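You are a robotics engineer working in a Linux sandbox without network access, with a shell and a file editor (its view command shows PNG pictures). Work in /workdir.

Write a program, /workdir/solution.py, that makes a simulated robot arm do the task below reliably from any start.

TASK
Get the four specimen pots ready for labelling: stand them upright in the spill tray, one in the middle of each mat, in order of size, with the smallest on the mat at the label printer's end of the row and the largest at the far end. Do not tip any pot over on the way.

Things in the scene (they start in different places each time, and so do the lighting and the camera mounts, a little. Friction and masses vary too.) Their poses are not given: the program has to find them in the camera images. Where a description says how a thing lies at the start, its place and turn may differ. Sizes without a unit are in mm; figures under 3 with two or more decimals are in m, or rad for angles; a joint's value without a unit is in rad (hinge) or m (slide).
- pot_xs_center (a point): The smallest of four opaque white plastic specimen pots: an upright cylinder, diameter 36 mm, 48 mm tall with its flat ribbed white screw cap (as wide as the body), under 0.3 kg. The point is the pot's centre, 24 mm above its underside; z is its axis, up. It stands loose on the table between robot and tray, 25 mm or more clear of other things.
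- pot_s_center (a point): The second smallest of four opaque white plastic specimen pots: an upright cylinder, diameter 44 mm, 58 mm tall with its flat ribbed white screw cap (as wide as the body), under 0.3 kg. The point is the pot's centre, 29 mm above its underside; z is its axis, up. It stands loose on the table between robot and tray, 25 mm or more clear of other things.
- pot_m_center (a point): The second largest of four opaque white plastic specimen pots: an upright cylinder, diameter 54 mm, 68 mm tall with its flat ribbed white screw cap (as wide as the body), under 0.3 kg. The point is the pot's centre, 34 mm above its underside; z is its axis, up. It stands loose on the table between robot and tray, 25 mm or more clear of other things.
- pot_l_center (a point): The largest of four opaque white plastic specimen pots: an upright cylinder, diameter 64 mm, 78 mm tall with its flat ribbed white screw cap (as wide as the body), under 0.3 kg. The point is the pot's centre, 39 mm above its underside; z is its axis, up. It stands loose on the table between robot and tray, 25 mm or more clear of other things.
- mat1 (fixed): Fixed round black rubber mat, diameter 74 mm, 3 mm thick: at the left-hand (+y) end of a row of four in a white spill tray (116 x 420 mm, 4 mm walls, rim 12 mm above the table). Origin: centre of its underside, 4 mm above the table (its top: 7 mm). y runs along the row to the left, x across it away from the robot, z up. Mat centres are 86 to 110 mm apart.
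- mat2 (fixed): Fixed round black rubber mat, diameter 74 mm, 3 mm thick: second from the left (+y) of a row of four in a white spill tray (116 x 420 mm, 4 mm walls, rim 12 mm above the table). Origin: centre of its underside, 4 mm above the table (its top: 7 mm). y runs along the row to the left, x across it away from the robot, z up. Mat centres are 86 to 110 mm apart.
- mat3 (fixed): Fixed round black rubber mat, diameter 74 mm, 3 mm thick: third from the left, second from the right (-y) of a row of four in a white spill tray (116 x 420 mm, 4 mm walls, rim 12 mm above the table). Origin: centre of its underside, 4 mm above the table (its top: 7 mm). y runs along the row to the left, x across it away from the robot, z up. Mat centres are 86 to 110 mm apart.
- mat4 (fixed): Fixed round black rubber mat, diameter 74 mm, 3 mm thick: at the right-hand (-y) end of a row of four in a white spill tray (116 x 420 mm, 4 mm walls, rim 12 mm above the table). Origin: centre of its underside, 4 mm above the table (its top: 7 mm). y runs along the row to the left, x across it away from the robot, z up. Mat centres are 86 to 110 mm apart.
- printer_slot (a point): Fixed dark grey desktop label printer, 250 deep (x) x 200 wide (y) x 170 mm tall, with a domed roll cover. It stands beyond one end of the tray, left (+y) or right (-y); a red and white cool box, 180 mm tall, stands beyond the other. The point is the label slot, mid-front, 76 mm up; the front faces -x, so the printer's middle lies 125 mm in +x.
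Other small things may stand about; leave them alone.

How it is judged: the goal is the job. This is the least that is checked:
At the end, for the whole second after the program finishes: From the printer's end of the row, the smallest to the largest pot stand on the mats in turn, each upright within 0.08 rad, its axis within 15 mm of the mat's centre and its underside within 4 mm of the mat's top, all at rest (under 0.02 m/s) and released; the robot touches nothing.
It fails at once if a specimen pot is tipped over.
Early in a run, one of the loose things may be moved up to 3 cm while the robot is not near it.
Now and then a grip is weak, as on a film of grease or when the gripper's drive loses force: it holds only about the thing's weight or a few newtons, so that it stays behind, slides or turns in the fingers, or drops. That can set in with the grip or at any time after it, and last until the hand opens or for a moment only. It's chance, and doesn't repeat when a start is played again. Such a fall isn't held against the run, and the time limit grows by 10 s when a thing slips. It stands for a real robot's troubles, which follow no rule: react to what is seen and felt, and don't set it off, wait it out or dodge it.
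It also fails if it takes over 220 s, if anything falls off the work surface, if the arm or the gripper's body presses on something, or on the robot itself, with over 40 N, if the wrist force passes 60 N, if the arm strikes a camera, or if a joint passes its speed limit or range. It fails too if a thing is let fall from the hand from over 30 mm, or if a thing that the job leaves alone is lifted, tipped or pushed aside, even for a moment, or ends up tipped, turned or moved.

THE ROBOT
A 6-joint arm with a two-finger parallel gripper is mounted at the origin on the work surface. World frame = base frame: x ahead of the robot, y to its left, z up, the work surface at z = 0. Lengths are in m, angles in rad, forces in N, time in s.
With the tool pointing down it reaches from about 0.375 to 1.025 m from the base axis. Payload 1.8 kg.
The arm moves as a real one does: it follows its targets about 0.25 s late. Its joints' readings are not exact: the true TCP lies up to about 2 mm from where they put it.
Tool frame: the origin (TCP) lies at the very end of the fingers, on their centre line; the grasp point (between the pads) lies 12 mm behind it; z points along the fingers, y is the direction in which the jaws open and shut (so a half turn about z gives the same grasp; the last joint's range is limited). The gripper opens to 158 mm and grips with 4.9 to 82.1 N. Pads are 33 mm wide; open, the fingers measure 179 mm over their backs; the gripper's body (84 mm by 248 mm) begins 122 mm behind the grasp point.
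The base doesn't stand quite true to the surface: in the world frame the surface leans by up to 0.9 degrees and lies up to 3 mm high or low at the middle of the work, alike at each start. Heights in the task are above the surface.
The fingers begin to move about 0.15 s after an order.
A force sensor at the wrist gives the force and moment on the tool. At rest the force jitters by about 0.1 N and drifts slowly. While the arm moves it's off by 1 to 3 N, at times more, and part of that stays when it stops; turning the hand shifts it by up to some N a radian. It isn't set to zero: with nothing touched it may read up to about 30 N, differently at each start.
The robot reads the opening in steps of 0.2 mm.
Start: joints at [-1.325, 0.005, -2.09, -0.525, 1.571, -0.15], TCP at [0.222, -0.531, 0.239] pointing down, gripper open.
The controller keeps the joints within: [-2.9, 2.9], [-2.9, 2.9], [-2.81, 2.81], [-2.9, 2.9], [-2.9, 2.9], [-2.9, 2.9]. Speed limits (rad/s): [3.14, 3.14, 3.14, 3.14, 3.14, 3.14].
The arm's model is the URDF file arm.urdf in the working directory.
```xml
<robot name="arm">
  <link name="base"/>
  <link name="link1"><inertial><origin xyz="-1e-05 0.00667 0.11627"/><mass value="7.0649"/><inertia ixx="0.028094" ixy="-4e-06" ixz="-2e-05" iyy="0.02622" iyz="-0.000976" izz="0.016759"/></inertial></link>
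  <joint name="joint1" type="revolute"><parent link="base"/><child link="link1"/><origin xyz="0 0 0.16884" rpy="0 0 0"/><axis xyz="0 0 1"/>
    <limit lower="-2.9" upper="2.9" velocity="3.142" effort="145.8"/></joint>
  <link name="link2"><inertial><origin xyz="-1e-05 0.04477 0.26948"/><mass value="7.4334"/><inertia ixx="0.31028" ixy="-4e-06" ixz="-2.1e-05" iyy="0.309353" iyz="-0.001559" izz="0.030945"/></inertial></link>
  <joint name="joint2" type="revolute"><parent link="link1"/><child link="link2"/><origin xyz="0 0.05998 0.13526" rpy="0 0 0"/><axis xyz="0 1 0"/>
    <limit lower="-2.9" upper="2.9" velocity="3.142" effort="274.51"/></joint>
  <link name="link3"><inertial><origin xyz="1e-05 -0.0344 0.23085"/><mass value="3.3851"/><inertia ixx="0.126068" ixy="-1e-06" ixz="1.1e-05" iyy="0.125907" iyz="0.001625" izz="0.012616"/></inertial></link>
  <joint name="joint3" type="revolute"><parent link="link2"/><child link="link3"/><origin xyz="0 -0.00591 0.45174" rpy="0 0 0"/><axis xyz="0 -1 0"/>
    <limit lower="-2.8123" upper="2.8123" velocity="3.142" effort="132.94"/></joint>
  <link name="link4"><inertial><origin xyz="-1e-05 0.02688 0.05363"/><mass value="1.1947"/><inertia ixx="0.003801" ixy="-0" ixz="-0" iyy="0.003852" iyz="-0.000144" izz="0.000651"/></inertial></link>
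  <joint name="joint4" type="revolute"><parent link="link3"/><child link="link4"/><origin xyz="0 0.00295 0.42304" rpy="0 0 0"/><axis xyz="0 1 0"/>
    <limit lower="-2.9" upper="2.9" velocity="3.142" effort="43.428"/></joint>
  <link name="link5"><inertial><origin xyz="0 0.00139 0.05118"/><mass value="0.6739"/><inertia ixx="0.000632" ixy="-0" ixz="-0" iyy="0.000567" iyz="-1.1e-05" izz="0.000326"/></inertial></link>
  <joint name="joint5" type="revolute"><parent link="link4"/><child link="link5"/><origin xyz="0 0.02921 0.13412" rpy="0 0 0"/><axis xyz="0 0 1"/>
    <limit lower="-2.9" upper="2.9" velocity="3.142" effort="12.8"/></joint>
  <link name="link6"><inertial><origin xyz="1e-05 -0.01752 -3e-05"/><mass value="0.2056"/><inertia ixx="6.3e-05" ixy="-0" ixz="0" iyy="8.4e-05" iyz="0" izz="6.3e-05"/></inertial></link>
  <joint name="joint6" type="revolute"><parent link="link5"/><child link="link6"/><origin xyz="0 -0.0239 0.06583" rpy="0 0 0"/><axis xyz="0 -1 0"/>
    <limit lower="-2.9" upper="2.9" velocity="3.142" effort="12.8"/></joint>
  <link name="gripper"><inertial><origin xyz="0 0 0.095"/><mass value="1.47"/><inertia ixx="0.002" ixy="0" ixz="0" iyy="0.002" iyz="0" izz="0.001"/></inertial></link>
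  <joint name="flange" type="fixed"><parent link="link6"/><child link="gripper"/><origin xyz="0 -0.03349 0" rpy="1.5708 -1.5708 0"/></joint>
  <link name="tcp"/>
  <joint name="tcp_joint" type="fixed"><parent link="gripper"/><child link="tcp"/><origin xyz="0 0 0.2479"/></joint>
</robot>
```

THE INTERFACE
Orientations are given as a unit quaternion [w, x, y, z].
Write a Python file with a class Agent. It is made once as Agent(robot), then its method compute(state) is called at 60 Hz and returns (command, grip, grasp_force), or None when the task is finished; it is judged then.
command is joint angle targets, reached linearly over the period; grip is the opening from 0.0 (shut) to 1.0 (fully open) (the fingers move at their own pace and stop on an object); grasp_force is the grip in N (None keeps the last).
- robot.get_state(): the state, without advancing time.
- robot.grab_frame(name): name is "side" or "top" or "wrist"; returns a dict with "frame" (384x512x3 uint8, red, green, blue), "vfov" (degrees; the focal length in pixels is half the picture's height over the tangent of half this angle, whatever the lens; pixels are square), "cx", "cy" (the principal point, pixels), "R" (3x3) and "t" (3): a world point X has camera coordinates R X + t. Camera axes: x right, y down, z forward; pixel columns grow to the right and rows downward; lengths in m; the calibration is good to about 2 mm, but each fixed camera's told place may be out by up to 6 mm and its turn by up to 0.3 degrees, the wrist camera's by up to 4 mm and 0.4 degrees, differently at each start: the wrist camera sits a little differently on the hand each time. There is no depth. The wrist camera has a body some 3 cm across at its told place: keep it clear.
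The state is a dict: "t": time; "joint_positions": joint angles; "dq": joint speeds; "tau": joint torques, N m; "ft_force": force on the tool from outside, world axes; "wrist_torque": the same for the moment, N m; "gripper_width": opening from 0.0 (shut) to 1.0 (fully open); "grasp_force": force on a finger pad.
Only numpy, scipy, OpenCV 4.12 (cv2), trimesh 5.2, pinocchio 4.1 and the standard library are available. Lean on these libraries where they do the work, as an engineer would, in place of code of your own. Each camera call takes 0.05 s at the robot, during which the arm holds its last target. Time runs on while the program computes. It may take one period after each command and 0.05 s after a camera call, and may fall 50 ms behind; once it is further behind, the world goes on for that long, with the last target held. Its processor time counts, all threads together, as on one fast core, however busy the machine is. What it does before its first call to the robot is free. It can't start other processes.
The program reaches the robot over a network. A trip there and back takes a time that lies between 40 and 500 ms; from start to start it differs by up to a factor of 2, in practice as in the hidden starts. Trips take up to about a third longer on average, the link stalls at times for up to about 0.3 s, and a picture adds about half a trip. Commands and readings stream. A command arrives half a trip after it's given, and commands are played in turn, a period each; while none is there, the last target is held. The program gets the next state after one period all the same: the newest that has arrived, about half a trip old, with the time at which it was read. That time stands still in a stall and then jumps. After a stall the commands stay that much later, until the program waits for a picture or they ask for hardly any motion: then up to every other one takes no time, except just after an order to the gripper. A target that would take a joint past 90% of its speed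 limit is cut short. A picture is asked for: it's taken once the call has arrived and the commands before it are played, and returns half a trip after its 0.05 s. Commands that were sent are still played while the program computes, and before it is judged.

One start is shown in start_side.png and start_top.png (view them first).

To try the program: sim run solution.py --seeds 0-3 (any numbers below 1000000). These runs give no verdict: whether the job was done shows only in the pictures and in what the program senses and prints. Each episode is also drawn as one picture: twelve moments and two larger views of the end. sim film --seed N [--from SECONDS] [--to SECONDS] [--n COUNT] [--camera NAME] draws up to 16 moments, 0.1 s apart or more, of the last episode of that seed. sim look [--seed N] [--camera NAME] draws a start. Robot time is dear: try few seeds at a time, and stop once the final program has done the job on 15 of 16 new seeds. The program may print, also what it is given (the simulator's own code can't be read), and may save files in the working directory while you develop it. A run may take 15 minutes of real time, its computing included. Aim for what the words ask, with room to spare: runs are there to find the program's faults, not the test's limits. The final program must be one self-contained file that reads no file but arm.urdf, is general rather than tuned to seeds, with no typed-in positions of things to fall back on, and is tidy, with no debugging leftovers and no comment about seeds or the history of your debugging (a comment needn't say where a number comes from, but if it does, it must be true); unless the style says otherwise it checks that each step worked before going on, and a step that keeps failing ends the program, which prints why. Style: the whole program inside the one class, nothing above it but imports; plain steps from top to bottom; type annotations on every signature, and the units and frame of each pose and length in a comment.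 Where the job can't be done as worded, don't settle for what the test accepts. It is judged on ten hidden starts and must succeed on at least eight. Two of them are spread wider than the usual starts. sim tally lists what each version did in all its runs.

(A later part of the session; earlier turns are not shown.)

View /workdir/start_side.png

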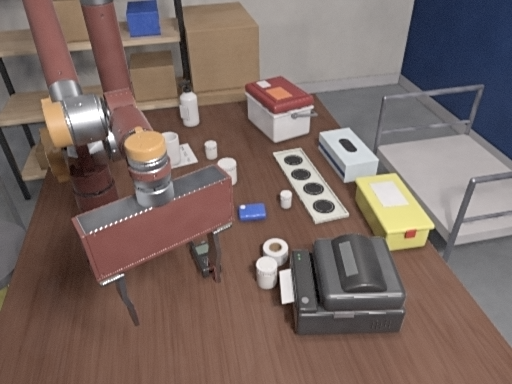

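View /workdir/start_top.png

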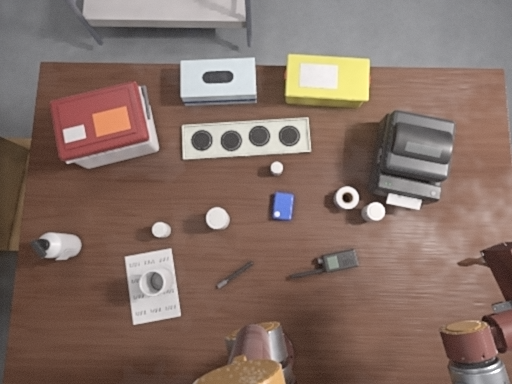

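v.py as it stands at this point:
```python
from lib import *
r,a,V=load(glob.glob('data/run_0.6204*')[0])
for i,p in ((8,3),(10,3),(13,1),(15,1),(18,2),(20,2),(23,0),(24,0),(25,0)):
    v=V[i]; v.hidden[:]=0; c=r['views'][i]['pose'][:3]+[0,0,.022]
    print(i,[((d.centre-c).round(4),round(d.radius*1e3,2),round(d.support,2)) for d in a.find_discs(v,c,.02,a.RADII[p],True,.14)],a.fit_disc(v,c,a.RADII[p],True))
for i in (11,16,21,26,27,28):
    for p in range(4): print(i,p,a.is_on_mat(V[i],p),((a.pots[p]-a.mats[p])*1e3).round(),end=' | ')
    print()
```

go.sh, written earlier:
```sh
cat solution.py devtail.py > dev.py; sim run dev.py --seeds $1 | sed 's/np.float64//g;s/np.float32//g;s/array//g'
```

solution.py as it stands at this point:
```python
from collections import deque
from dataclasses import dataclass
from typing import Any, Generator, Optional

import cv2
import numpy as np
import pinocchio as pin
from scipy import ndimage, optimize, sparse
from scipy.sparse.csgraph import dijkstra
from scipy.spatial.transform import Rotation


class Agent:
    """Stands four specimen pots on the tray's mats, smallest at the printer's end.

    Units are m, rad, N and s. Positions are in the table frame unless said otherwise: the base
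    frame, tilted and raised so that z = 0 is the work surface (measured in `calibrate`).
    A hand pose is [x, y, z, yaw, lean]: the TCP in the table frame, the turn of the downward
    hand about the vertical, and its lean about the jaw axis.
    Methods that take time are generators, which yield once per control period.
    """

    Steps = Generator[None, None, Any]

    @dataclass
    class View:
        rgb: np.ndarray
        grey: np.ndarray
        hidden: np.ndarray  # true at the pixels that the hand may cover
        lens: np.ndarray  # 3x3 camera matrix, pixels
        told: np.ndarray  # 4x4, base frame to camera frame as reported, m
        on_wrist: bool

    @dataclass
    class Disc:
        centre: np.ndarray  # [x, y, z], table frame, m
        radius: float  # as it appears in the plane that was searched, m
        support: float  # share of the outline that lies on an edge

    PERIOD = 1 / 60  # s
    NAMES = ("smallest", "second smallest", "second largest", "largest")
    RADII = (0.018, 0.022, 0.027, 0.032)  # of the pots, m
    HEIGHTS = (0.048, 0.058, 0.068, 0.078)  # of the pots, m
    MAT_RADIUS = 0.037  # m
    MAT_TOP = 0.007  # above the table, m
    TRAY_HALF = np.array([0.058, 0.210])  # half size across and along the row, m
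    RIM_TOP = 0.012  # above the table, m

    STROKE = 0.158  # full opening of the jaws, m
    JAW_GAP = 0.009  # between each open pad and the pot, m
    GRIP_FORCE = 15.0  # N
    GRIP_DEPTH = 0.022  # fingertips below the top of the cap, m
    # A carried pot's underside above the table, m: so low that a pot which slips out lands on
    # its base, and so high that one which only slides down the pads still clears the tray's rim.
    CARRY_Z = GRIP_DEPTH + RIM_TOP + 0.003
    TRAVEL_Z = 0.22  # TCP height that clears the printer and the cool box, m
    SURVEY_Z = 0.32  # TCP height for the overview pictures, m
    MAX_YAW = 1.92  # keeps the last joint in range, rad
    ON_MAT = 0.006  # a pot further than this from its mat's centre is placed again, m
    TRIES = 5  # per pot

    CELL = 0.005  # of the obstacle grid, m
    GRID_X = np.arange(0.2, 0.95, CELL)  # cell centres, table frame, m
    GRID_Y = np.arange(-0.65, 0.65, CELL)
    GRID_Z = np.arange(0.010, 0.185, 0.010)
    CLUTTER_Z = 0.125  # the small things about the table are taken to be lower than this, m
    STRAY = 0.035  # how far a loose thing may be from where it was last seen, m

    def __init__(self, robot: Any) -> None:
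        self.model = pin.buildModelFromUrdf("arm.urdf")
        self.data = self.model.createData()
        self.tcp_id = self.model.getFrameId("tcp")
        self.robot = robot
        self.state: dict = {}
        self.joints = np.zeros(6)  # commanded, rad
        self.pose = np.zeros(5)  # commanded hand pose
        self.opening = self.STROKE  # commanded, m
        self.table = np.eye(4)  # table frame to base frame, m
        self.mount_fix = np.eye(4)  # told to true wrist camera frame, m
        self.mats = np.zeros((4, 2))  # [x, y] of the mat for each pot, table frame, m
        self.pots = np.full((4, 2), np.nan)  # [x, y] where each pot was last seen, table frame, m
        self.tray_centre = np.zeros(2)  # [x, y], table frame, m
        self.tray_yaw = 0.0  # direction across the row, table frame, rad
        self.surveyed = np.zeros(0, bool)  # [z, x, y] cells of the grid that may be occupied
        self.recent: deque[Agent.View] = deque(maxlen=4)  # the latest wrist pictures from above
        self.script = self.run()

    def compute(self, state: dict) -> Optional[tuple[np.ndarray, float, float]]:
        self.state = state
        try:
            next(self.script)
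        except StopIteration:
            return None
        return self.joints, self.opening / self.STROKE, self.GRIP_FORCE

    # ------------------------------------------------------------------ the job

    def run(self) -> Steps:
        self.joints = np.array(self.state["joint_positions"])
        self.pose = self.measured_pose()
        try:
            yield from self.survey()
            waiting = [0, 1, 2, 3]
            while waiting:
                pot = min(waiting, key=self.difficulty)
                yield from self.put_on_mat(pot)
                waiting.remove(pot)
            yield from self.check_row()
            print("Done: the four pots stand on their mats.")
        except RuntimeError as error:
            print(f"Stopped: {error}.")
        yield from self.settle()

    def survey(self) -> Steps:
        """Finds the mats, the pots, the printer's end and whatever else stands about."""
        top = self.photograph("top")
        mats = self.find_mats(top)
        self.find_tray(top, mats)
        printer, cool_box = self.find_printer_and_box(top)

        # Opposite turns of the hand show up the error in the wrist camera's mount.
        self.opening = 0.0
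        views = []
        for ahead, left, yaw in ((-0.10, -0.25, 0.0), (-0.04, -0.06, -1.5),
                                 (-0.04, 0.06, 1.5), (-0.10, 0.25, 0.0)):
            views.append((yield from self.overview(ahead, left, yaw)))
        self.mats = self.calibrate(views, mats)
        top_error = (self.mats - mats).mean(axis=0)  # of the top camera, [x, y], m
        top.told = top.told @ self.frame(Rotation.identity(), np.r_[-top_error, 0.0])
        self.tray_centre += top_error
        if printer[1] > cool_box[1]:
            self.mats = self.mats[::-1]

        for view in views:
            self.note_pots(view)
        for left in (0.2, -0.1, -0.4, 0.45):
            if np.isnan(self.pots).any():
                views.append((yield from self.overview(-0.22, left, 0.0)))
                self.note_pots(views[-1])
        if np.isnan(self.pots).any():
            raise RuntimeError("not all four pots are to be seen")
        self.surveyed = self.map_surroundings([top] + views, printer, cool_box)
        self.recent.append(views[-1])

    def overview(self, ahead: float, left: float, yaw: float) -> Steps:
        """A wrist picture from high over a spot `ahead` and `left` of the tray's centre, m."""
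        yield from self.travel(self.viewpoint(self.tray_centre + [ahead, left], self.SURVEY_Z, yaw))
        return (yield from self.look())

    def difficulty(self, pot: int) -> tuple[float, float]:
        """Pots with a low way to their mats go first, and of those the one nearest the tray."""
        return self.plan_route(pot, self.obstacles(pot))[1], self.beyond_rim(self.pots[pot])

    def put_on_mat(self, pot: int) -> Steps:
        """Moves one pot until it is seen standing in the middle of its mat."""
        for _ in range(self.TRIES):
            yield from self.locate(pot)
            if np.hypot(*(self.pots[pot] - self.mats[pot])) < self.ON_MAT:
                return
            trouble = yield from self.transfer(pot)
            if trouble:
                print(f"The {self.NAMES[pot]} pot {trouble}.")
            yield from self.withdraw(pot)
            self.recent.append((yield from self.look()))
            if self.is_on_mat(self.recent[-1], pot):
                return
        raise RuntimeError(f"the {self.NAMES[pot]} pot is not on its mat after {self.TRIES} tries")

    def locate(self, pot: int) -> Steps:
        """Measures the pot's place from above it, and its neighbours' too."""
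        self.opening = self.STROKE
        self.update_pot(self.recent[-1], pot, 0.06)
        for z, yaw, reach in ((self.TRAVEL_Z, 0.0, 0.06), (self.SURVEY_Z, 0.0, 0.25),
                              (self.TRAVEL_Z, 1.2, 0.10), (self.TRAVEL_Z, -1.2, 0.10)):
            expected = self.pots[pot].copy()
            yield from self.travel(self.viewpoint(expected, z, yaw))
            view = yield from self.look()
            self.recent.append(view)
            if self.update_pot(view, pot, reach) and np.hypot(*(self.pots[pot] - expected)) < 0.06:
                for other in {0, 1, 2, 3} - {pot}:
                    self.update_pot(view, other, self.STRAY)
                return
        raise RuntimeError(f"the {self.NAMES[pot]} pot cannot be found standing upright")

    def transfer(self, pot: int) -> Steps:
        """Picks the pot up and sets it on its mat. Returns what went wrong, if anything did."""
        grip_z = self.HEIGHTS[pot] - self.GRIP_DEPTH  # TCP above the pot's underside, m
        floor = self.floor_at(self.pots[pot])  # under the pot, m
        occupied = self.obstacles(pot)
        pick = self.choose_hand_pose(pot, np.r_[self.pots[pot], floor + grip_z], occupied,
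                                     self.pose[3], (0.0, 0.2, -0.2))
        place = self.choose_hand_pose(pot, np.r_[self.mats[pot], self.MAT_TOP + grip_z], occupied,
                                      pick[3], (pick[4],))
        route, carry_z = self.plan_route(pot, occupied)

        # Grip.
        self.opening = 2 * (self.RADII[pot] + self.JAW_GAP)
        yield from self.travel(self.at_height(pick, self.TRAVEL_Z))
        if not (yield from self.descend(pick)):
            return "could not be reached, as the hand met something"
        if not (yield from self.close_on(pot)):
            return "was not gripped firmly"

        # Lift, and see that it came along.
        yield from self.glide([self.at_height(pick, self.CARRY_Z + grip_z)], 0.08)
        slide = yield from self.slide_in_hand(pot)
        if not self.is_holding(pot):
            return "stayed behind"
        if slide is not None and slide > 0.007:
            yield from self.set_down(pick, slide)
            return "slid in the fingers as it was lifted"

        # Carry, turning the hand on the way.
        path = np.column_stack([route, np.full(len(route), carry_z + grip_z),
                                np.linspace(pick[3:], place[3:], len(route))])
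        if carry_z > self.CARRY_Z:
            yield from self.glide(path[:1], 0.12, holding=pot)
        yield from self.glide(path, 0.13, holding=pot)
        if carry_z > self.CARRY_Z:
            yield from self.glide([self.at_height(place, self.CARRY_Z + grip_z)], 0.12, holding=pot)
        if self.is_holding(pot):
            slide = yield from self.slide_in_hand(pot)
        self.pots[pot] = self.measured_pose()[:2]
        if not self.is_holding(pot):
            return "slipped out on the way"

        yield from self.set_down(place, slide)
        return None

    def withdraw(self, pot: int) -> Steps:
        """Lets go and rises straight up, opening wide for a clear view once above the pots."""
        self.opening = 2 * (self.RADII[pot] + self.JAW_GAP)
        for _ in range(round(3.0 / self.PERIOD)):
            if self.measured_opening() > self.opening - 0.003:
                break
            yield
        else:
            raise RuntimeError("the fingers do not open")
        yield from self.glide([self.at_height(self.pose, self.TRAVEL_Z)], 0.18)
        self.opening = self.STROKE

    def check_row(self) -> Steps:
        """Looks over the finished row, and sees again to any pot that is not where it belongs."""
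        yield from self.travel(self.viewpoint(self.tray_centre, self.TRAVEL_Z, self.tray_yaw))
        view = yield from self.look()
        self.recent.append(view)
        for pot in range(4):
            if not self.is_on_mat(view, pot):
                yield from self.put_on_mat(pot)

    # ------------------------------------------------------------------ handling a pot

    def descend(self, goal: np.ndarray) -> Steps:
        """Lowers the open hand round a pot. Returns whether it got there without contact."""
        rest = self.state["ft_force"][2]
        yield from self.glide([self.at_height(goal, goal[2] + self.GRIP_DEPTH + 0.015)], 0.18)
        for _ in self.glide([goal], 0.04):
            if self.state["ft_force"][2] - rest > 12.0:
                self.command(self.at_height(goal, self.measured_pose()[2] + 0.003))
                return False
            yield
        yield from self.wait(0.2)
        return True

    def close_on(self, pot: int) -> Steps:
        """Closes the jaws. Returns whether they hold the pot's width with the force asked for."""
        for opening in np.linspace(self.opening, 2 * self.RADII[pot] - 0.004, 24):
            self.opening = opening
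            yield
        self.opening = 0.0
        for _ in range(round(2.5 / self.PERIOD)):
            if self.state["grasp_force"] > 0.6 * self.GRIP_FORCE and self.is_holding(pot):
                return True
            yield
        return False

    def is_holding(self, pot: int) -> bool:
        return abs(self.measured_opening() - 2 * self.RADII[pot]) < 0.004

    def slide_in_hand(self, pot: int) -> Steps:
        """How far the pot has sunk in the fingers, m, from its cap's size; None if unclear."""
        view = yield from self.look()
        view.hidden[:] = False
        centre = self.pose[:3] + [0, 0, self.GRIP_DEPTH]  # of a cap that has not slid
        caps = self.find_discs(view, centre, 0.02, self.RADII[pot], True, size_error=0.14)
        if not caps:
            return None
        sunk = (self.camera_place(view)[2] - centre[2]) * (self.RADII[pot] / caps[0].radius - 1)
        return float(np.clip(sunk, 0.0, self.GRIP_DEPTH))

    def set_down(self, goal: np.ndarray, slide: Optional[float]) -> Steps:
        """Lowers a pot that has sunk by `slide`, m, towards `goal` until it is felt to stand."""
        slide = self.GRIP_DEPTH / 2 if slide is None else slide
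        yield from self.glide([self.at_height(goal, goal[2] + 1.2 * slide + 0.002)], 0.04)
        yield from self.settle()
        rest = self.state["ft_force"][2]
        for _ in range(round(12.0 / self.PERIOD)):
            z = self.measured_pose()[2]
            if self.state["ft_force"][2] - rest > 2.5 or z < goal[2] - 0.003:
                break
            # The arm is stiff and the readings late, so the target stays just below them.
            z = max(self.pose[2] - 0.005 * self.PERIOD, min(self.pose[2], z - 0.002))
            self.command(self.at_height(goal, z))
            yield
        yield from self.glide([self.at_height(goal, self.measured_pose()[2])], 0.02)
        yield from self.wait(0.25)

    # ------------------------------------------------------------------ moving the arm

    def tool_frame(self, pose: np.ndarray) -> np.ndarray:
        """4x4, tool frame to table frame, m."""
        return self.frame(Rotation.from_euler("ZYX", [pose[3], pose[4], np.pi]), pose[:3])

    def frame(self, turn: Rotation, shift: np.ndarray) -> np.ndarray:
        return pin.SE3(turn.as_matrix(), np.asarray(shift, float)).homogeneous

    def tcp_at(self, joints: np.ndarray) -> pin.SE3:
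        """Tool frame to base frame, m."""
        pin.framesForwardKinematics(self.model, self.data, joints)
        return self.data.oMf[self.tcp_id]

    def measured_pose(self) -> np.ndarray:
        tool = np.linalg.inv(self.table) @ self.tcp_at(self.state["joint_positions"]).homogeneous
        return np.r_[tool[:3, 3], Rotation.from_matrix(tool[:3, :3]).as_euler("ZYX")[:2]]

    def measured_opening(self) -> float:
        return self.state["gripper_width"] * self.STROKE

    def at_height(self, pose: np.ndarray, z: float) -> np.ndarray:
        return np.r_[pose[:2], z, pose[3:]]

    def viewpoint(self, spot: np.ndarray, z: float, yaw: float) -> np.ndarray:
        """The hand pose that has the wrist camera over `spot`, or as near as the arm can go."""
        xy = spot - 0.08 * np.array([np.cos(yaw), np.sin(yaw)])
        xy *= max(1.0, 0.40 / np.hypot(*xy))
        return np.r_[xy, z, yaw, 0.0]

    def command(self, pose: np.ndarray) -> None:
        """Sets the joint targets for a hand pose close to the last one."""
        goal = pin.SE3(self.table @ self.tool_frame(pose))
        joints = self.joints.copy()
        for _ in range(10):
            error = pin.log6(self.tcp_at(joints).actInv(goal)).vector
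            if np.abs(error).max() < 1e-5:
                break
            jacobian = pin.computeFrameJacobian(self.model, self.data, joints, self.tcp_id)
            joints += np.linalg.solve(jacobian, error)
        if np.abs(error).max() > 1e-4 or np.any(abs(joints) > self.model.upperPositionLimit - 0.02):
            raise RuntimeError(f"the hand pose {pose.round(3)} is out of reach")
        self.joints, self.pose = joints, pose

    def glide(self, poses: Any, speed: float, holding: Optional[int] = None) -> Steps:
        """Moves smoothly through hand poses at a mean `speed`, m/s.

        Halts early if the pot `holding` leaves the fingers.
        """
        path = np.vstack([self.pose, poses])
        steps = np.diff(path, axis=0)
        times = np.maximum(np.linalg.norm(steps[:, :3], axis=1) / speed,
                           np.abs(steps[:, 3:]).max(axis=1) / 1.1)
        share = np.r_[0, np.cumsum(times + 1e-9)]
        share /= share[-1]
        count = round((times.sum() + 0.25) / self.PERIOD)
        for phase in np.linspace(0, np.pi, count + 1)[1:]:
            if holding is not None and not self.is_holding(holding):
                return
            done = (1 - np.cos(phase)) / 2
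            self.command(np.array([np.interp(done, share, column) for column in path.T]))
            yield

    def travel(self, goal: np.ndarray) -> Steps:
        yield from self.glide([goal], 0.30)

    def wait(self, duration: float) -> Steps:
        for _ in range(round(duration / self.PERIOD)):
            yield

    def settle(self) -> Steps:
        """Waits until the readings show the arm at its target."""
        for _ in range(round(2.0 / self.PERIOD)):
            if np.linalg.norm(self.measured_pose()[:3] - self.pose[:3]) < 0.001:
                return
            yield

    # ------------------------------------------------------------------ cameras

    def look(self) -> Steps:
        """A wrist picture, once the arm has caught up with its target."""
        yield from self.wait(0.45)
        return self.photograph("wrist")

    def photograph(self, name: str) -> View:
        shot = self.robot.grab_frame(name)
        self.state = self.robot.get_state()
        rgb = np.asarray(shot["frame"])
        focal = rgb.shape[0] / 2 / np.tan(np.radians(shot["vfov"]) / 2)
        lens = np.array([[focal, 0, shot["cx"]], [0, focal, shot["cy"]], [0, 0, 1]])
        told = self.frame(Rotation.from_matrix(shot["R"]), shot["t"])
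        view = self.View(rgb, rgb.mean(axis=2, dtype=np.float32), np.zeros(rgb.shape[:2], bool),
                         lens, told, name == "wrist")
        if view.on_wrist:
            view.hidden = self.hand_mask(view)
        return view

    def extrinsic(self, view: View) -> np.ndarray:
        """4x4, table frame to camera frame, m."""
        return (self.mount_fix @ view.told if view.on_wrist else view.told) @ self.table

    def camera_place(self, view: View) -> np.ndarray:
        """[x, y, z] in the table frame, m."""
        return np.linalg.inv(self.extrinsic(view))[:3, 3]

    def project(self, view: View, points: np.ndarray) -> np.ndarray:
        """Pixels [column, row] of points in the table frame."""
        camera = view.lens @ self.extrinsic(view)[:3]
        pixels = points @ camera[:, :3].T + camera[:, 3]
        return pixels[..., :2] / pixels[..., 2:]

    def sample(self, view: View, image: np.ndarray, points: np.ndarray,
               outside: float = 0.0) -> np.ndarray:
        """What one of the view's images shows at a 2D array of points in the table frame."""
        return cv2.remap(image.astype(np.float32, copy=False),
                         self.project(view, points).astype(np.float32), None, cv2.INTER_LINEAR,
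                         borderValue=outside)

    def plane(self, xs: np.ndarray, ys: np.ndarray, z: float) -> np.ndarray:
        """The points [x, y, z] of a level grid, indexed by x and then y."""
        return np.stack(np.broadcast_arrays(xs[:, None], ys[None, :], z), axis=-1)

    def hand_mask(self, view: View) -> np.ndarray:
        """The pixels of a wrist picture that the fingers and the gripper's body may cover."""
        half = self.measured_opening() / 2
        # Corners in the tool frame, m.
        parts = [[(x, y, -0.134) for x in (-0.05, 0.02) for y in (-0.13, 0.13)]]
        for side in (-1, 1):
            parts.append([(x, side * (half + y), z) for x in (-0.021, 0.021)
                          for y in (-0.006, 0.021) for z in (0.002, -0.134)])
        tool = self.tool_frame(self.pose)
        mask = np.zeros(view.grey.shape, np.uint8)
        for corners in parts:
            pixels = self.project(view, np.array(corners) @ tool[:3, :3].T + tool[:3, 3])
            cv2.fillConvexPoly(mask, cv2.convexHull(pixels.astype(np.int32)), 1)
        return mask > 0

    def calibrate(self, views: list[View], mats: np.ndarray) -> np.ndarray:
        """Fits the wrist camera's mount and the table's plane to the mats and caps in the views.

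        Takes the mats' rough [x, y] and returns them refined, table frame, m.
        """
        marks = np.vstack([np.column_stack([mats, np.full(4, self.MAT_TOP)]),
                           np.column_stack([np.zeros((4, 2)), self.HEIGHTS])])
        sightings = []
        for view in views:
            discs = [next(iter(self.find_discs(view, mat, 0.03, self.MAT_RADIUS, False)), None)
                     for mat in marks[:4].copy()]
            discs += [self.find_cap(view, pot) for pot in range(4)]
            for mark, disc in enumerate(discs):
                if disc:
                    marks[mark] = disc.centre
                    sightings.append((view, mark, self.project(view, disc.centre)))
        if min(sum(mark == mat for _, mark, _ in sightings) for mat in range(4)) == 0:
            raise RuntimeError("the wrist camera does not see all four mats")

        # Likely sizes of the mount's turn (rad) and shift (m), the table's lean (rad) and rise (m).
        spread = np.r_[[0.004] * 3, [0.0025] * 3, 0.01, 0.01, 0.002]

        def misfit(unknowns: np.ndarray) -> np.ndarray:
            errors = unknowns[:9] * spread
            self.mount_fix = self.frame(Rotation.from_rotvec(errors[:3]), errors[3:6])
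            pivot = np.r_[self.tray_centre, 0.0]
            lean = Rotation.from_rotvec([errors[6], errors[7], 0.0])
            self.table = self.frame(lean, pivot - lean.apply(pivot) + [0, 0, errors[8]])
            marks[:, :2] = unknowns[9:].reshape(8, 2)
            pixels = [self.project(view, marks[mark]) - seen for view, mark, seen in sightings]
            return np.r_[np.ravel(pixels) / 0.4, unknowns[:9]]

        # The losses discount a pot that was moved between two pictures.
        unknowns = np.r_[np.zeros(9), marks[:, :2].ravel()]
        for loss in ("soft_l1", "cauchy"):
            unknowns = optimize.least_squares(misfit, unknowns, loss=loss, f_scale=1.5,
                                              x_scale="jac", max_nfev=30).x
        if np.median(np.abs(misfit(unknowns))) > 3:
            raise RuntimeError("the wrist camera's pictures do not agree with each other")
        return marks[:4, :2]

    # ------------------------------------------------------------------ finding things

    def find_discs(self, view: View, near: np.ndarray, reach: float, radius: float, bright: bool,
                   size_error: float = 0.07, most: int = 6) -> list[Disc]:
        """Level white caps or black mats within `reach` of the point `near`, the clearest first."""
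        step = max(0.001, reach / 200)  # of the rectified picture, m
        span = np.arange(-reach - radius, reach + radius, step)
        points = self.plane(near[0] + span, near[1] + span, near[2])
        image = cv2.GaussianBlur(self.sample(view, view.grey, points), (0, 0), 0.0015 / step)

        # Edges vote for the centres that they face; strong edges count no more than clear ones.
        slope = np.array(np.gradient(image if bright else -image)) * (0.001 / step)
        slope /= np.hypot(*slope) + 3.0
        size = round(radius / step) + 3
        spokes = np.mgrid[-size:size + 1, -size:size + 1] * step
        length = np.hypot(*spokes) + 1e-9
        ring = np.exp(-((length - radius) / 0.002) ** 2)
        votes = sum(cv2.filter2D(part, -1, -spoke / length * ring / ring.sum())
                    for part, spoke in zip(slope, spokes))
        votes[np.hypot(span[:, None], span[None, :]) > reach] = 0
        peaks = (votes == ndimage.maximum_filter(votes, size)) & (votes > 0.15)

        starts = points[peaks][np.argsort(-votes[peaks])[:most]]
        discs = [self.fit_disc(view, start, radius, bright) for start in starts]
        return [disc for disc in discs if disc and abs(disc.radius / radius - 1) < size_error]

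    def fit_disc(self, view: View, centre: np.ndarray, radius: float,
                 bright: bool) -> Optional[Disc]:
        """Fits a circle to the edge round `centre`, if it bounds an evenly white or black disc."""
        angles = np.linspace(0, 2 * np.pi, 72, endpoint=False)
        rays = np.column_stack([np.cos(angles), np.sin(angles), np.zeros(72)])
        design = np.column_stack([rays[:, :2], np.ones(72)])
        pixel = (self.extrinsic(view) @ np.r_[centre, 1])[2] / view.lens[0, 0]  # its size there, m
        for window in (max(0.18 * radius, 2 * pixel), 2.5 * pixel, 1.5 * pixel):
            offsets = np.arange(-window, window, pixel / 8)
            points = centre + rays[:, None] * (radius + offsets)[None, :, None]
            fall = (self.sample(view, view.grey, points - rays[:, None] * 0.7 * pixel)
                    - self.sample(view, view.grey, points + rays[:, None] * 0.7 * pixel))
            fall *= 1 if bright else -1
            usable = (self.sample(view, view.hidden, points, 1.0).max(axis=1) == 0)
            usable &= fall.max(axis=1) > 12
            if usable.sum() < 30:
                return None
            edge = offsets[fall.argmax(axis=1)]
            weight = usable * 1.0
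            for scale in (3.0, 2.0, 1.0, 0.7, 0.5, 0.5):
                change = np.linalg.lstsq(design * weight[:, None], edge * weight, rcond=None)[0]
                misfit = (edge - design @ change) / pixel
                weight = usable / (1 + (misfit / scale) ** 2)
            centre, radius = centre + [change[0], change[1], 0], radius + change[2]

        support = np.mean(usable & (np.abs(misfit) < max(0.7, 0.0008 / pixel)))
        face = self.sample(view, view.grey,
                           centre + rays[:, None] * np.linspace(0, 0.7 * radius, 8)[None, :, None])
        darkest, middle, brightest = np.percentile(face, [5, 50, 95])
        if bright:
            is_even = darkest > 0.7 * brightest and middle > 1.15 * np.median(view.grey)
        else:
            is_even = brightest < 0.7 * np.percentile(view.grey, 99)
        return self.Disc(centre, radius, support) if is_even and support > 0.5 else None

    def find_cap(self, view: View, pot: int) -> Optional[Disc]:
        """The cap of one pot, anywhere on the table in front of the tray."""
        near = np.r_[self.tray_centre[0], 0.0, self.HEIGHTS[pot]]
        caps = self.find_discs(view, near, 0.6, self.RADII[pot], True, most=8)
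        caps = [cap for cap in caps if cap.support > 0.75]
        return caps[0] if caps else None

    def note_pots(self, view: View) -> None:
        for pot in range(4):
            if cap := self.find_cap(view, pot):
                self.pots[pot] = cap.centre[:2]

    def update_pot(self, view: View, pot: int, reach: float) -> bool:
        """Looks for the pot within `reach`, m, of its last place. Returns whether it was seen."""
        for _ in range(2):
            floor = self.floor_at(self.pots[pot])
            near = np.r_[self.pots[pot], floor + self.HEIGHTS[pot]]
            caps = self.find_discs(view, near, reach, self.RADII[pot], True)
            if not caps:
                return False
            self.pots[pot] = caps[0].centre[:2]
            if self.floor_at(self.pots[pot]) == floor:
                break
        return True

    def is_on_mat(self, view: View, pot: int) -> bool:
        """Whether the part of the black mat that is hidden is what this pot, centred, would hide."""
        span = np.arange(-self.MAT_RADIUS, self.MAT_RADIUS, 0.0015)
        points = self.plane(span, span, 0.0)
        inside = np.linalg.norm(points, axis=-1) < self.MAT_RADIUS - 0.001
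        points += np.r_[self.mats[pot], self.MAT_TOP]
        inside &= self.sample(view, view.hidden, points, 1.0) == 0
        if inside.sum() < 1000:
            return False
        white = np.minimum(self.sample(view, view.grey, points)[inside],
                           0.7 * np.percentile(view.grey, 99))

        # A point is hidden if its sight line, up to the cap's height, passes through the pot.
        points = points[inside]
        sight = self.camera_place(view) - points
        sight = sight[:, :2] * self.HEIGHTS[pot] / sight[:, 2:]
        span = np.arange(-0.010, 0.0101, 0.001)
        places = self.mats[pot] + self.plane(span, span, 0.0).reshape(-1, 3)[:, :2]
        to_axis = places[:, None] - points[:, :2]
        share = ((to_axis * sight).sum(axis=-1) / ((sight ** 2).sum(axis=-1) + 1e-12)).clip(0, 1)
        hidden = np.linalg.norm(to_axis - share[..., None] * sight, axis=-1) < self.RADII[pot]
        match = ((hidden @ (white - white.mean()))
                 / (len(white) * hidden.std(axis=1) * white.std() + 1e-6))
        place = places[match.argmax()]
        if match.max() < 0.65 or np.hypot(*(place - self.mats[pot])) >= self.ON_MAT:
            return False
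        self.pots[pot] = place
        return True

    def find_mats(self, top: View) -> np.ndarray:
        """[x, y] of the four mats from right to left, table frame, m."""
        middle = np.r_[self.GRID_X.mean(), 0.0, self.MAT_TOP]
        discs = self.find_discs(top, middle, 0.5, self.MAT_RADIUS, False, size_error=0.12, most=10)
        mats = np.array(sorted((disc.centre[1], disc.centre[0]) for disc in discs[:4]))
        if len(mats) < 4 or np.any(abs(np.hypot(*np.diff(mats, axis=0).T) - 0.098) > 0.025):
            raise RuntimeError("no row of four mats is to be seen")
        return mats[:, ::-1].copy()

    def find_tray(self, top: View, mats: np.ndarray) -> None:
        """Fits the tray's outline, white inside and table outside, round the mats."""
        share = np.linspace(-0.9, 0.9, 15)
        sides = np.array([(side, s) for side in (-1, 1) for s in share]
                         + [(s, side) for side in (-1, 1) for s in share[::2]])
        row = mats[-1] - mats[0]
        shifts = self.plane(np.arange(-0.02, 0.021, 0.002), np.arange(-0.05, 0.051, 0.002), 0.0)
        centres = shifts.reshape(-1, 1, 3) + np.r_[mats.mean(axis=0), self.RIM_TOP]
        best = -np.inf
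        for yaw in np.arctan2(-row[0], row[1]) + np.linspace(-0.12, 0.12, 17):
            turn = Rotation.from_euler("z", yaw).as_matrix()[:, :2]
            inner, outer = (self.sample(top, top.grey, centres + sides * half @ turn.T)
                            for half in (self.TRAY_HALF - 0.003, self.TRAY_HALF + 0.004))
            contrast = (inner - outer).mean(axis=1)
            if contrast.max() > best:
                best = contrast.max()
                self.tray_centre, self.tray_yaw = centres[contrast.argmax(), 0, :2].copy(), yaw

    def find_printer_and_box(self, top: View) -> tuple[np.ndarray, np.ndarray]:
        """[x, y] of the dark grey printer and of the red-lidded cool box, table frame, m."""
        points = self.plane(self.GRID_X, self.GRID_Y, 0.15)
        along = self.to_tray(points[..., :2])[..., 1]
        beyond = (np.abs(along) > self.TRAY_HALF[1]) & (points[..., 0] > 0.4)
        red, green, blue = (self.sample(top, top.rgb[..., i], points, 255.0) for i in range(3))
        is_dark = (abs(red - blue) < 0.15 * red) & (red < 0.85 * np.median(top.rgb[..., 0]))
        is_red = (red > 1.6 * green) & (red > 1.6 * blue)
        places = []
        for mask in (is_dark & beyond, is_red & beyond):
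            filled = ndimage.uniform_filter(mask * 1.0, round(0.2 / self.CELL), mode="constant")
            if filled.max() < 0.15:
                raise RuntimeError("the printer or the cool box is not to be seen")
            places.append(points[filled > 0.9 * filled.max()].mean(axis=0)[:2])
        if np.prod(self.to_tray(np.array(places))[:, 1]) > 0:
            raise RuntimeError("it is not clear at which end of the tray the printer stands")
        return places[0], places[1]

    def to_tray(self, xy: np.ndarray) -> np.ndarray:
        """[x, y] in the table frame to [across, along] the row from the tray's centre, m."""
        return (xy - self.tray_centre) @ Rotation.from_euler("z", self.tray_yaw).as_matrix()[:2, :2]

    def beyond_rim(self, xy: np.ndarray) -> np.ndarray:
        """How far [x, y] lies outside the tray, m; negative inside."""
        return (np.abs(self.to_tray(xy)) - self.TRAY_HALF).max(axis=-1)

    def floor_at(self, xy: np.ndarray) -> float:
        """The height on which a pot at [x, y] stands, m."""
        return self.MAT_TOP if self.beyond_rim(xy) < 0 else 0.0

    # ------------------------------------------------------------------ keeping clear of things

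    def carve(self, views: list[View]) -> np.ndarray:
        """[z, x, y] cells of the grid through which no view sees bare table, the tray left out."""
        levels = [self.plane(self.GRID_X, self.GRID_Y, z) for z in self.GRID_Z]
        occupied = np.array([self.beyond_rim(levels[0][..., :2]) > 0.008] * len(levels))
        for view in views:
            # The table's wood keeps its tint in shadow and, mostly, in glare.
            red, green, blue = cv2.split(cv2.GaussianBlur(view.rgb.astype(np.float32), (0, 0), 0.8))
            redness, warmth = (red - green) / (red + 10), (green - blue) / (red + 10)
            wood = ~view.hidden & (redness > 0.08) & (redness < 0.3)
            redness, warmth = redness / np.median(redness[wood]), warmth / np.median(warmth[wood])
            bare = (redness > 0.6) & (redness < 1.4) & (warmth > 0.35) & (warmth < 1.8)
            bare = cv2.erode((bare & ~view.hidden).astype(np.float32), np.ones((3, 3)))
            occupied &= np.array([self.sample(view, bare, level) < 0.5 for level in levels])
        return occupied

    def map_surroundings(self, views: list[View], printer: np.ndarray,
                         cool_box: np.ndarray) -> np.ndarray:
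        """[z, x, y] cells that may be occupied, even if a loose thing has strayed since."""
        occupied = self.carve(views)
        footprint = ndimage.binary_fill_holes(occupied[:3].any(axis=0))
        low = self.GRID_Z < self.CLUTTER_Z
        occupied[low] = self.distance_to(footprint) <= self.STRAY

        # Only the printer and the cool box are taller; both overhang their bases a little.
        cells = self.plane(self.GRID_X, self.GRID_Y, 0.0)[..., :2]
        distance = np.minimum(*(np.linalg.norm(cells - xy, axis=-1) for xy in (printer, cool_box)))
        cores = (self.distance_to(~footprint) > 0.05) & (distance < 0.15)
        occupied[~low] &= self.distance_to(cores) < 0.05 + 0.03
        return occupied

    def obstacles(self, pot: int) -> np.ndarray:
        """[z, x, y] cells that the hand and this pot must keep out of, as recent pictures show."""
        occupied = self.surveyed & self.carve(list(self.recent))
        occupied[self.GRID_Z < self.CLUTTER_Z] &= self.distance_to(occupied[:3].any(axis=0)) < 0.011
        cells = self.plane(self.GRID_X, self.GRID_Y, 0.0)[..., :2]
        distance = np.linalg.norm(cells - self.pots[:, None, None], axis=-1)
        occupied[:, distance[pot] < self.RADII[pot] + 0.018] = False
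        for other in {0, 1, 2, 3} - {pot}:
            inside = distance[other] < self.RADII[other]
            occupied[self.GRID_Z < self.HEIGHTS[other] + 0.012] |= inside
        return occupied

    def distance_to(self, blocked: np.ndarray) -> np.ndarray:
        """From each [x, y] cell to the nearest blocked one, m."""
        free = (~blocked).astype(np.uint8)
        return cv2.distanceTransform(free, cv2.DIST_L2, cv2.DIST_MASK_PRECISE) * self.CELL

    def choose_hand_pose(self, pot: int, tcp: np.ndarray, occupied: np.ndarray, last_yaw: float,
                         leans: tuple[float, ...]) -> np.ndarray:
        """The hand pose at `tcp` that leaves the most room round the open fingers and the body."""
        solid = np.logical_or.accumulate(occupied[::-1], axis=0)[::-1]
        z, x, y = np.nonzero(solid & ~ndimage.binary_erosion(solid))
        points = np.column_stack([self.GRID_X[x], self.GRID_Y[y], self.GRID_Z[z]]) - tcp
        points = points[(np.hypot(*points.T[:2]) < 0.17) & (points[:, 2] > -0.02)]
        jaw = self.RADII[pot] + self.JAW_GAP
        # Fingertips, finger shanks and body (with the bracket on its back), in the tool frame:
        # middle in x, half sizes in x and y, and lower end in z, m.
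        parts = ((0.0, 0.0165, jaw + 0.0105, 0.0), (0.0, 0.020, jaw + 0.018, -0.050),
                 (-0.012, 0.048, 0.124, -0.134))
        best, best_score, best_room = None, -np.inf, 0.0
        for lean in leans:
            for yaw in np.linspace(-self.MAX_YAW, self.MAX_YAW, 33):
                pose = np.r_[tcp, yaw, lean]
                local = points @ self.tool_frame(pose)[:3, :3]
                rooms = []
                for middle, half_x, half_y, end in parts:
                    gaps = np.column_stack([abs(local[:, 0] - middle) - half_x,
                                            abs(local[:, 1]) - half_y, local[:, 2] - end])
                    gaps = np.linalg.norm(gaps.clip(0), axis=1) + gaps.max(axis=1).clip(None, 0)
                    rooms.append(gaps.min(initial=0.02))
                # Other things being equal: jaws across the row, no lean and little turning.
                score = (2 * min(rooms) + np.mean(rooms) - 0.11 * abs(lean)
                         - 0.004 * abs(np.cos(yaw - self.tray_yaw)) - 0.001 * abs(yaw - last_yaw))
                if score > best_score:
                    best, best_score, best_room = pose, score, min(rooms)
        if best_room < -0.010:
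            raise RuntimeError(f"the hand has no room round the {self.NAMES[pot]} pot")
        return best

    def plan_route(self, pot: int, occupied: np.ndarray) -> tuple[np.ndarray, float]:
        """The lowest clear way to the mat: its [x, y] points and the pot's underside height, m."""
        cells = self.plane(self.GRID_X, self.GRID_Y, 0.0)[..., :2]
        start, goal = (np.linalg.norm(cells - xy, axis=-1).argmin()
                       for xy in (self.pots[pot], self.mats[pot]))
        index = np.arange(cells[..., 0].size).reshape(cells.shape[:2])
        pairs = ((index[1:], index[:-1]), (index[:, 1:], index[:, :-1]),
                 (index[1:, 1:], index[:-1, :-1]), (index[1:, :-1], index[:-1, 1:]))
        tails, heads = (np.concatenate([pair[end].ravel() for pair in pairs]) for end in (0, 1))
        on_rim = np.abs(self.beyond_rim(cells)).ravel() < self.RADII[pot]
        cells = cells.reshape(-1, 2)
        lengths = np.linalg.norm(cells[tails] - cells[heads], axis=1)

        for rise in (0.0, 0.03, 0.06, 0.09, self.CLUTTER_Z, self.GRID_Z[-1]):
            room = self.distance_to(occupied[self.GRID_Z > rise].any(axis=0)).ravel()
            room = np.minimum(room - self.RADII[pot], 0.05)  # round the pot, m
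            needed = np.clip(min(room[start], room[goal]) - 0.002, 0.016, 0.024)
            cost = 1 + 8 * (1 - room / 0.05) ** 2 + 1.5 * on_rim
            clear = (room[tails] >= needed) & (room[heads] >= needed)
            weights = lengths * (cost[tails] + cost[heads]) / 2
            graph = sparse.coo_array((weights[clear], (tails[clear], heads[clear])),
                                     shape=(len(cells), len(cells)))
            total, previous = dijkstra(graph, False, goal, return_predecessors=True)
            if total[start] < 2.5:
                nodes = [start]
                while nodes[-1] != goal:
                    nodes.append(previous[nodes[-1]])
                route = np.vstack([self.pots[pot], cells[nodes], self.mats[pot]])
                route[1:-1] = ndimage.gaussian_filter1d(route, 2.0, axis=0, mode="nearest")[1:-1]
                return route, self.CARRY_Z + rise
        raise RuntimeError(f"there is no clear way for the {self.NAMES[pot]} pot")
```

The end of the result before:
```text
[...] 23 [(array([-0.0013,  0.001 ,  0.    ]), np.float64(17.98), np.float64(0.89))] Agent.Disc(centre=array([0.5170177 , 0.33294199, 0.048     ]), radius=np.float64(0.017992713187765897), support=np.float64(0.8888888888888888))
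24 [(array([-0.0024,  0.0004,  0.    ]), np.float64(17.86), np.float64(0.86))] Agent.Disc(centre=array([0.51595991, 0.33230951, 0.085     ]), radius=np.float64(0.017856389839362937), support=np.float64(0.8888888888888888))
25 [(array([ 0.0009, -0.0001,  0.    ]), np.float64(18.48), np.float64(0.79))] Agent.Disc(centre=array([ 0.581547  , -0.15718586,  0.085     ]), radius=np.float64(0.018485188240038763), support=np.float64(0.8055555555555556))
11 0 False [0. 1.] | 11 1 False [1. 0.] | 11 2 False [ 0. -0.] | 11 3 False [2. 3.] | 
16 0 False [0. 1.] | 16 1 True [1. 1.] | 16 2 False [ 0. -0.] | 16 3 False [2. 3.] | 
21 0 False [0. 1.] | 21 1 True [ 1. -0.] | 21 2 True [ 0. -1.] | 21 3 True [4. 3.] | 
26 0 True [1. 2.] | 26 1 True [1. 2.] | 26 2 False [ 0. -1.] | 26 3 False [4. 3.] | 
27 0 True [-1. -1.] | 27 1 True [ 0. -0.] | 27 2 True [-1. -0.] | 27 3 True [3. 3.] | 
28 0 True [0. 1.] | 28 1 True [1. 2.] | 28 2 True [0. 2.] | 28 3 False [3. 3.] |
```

```bash
cd /workdir; sed -i 's/        place = places\[match.argmax()\]/        place = places[match.argmax()]\n        print("DBG",round(match.max(),2),((place-self.mats[pot])*1e3).round(),end=" ")/' solution.py; python3 v.py | tail -6; sed -i '/"DBG"/d' solution.py
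```

```text
11 0 False [0. 1.] | DBG 0.35 [9. 3.] 11 1 False [1. 0.] | DBG 0.06 [ 4. 10.] 11 2 False [ 0. -0.] | DBG 10360.72 [5. 9.] 11 3 False [2. 3.] | 
DBG -0.04 [10. 10.] 16 0 False [0. 1.] | DBG 0.87 [1. 1.] 16 1 True [1. 1.] | DBG 0.19 [ 0. -5.] 16 2 False [ 0. -0.] | 16 3 False [2. 3.] | 
DBG -0.1 [-10.  10.] 21 0 False [0. 1.] | DBG 0.87 [ 1. -0.] 21 1 True [ 1. -0.] | DBG 0.91 [ 0. -1.] 21 2 True [ 0. -1.] | DBG 0.95 [4. 3.] 21 3 True [4. 3.] | 
DBG 0.92 [1. 2.] 26 0 True [1. 2.] | DBG 0.88 [1. 2.] 26 1 True [1. 2.] | 26 2 False [ 0. -1.] | 26 3 False [4. 3.] | 
DBG 0.92 [-1. -1.] 27 0 True [-1. -1.] | DBG 0.88 [ 0. -0.] 27 1 True [ 0. -0.] | DBG 0.91 [-1. -0.] 27 2 True [-1. -0.] | DBG 0.95 [3. 3.] 27 3 True [3. 3.] | 
DBG 0.91 [0. 1.] 28 0 True [0. 1.] | DBG 0.89 [1. 2.] 28 1 True [1. 2.] | DBG 0.92 [0. 2.] 28 2 True [0. 2.] | DBG 0.85 [4. 5.] 28 3 False [3. 3.] |
```

```bash
cd /workdir; python3 - <<'E'
s=open('solution.py').read()
a="/ (len(white) * hidden.std(axis=1) * white.std() + 1e-6))"
assert a in s
s=s.replace(a,"/ (len(white) * hidden.std(axis=1).clip(0.1) * max(white.std(), 10.0)))")
open('solution.py','w').write(s)
E
python3 v.py | tail -6; time sh go.sh 0-3
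```

```text
11 0 False [0. 1.] | 11 1 False [1. 0.] | 11 2 False [ 0. -0.] | 11 3 True [2. 2.] | 
16 0 False [0. 1.] | 16 1 True [1. 1.] | 16 2 False [ 0. -0.] | 16 3 False [2. 2.] | 
21 0 False [0. 1.] | 21 1 True [ 1. -0.] | 21 2 True [ 0. -1.] | 21 3 True [4. 3.] | 
26 0 True [1. 2.] | 26 1 True [1. 2.] | 26 2 False [ 0. -1.] | 26 3 False [4. 3.] | 
27 0 True [-1. -1.] | 27 1 True [ 0. -0.] | 27 2 True [-1. -0.] | 27 3 True [3. 3.] | 
28 0 True [0. 1.] | 28 1 True [1. 2.] | 28 2 True [0. 2.] | 28 3 False [3. 3.] | 
seed 0: ran (121.54 s, 3.74 s of it while the program computed)
  peaks (forces smoothed over 0.04 s; joint_speed as a share of its limit): {'wrist_N': 16.04, 'joint_speed': 0.6}
  printed:
    13.1 fix [2.7 1.4 4.5] [-0.15 -0.37 -0.21] lean [-0.75 -0.01] z 0.0 pots [[0.571, 0.193], [0.495, -0.054], [0.463, -0.15], [0.426, 0.344]]
    16.6 == locate 0 moved [0.1 0.1]
    16.6  route 0.037 30 [([1.56, 0.  ]), ([1.56, 0.  ])]
    23.8  slide 3.7 w 35.6 f 15.0
    26.5  slide 4.4 w 35.6 f 15.0
    31.9  down dz 0.4 dF 11.9 None
    35.2  onmat 0 True [ 0. -2.]
    38.4 == locate 1 moved [0.2 0.7]
    38.4  route 0.037 41 [([1.56, 0.  ]), ([1.56, 0.  ])]
    45.5  slide 4.5 w 43.9 f 6.7
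    48.5  slide 4.4 w 43.9 f 6.7
    55.0  down dz -3.0 dF 1.1 None
    58.2  onmat 1 True [ 0. -1.]
    61.3 == locate 2 moved [0.1 0.1]
    61.3  route 0.037 46 [([1.56, 0.  ]), ([1.56, 0.  ])]
    68.4  slide 2.9 w 53.6 f 15.0
    71.6  slide 3.0 w 53.6 f 15.0
    76.1  down dz 0.7 dF 14.6 None
    79.2  onmat 2 True [ 1. -0.]
    82.6 == locate 3 moved [0.3 0.1]
    82.6  route 0.037 129 [([1.44, 0.  ]), ([1.56, 0.  ])]
    89.6  slide None w 0.5 f 0.0
    The largest pot stayed behind.
    92.7  onmat 3 False [-248.8  545.6]
    95.4 == locate 3 moved [-3.3 -0.8]
    95.4  route 0.037 119 [([1.56, 0.  ]), ([1.56, 0.  ])]
    102.5  slide 2.6 w 63.8 f 15.0
    108.9  slide 2.2 w 63.8 f 15.0
    113.1  down dz 1.0 dF 12.3 None
    116.1  onmat 3 True [0. 0.]
    119.1  onmat 0 True [0. 1.]
    119.1  onmat 1 True [ 0. -0.]
    119.1  onmat 2 True [1. 1.]
    119.1  onmat 3 True [1. 0.]
    Done: the four pots stand on their mats.
    data/run_0.6833_-0.0528_13881.pkl
seed 1: ran (107.42 s, 3.44 s of it while the program computed)
  peaks (forces smoothed over 0.04 s; joint_speed as a share of its limit): {'wrist_N': 27.79, 'joint_speed': 0.66}
  printed:
    12.9 fix [-1.   0.5  3. ] [-0.24 -0.23 -0.1 ] lean [-0.9  -0.13] z -2.2 pots [[0.386, -0.258], [0.429, -0.024], [0.445, 0.338], [0.43, -0.119]]
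    16.4 == locate 2 moved [ 0.1 -0.2]
    16.4  route 0.037 76 [([0., 0.]), ([-1.32,  0.  ])]
    22.3  slide 2.6 w 53.6 f 15.0
    26.7  slide 1.2 w 53.6 f 15.0
    30.7  down dz -0.2 dF 25.1 None
    33.8  onmat 2 True [ 0. -1.]
    36.7 == locate 1 moved [-0.5  0.4]
    36.7  route 0.037 31 [([-1.32,  0.  ]), ([-1.32,  0.  ])]
    43.6  slide 3.6 w 43.7 f 15.0
    46.2  slide None w 43.7 f 15.0
    53.7  down dz 0.9 dF 24.3 None
    56.8  onmat 1 True [ 0. -0.]
    59.6 == locate 3 moved [-0.1  0.1]
    59.6  route 0.037 31 [([-1.32,  0.  ]), ([-1.32,  0.  ])]
    66.4  slide None w 63.8 f 15.0
    68.9  slide 2.8 w 63.8 f 15.0
    73.2  down dz 0.8 dF 18.9 None
    76.2  onmat 3 True [ 1. -0.]
    79.0 == locate 0 moved [-0.3 -0.1]
    79.0  route 0.037 92 [([1.92, 0.  ]), ([1.8, 0. ])]
    86.5  slide None w 35.6 f 15.0
    91.6  slide None w 35.6 f 15.0
    98.9  down dz 1.4 dF 23.6 None
    102.1  onmat 0 True [-1. -2.]
    105.0  onmat 0 True [-1.  1.]
    105.0  onmat 1 True [ 0. -0.]
    105.0  onmat 2 True [ 0. -0.]
    105.0  onmat 3 True [ 1. -0.]
    Done: the four pots stand on their mats.
    data/run_0.5396_0.0253_13867.pkl
seed 2: ran (99.48 s, 3.64 s of it while the program computed)
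  peaks (forces smoothed over 0.04 s; joint_speed as a share of its limit): {'wrist_N': 18.5, 'joint_speed': 0.6}
  printed:
    12.1 fix [1.8 1.2 6.2] [-0.14 -0.01  0.16] lean [-0.63 -0.07] z -0.1 pots [[0.516, -0.178], [0.422, -0.187], [0.561, 0.21], [0.373, -0.445]]
    15.5 == locate 2 moved [-0.3  0.5]
    15.5  route 0.037 52 [([1.44, 0.  ]), ([1.44, 0.  ])]
    22.1  slide 2.3 w 53.6 f 15.0
    25.6  slide 5.9 w 53.6 f 15.0
    29.8  down dz 3.2 dF 15.2 None
    32.5  onmat 2 True [ 0. -1.]
    35.4 == locate 1 moved [0.2 0.7]
    35.4  route 0.037 61 [([1.44, 0.  ]), ([1.44, 0.  ])]
    42.2  slide 4.4 w 43.7 f 15.0
    45.9  slide 3.6 w 43.7 f 15.0
    50.2  down dz 0.3 dF 15.9 None
    53.0  onmat 1 True [-1. -1.]
    55.9 == locate 0 moved [ 0.1 -0.1]
    55.9  route 0.037 32 [([1.44, 0.  ]), ([1.44, 0.  ])]
    62.7  slide 4.3 w 35.8 f 3.9
    65.1  slide 4.4 w 35.8 f 3.9
    70.6  down dz -3.0 dF 0.6 None
    73.5  onmat 0 True [-1. -2.]
    76.3 == locate 3 moved [0.1 0.6]
    76.3  route 0.037 127 [([0., 0.]), ([0.84, 0.  ])]
    81.9  slide None w 63.8 f 15.0
    88.6  slide 2.2 w 63.8 f 15.0
    92.4  down dz 0.5 dF 13.1 None
    95.1  onmat 3 True [-1. -0.]
    97.3  onmat 0 True [ 0. -1.]
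    97.3  onmat 1 True [ 0. -0.]
    97.3  onmat 2 True [ 0. -0.]
    97.3  onmat 3 True [0. 3.]
    Done: the four pots stand on their mats.
    data/run_0.6837_-0.0653_13866.pkl
seed 3: ran (112.82 s, 3.7 s of it while the program computed)
  peaks (forces smoothed over 0.04 s; joint_speed as a share of its limit): {'wrist_N': 20.22, 'joint_speed': 0.61}
  printed:
    19.5 fix [ 1.5 -0.1  3. ] [-0.12 -0.27 -0.07] lean [-0.86 -0.02] z -0.4 pots [[0.39, -0.253], [0.417, 0.09], [0.46, -0.069], [0.535, 0.129]]
    21.8 == locate 2 moved [-0. -0.]
    21.8  route 0.037 51 [([1.56, 0.  ]), ([1.56, 0.  ])]
    29.0  slide 3.4 w 53.6 f 15.0
    32.6  slide 3.3 w 53.6 f 15.0
    37.3  down dz 1.0 dF 16.8 None
    40.5  onmat 2 True [ 0. -0.]
    43.7 == locate 3 moved [-0.1 -0.6]
    43.7  route 0.037 31 [([1.56, 0.  ]), ([1.56, 0.  ])]
    50.9  slide 3.0 w 63.8 f 15.0
    53.6  slide 3.2 w 63.8 f 15.0
    58.2  down dz 0.8 dF 14.3 None
    61.4  onmat 3 True [ 0. -1.]
    64.6 == locate 1 moved [-0.   0.2]
    64.6  route 0.037 54 [([1.08, 0.  ]), ([1.56, 0.  ])]
    71.4  slide 5.2 w 43.7 f 15.0
    75.1  slide 5.5 w 43.7 f 15.0
    80.7  down dz 1.4 dF 17.0 None
    83.9  onmat 1 True [ 0. -0.]
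    87.1 == locate 0 moved [-0.  -0.1]
    87.1  route 0.037 63 [([1.56, 0.  ]), ([1.56, 0.  ])]
    94.4  slide 4.6 w 35.6 f 15.0
    98.6  slide 4.8 w 35.6 f 15.0
    103.9  down dz 1.2 dF 16.0 None
    107.2  onmat 0 True [ 0. -1.]
    110.3  onmat 0 True [ 0. -0.]
    110.3  onmat 1 True [0. 1.]
    110.3  onmat 2 True [ 0. -0.]
    110.3  onmat 3 True [0. 1.]
    Done: the four pots stand on their mats.
    data/run_0.6665_0.0268_13868.pkl
seed 0 drawn, picture: /workdir/pics/film_6_0.png
seed 1 drawn, picture: /workdir/pics/film_6_1.png
seed 2 drawn, picture: /workdir/pics/film_6_2.png
seed 3 drawn, picture: /workdir/pics/film_6_3.png
4 run

real	1m34.536s
user	0m0.015s
sys	0m0.022s
```

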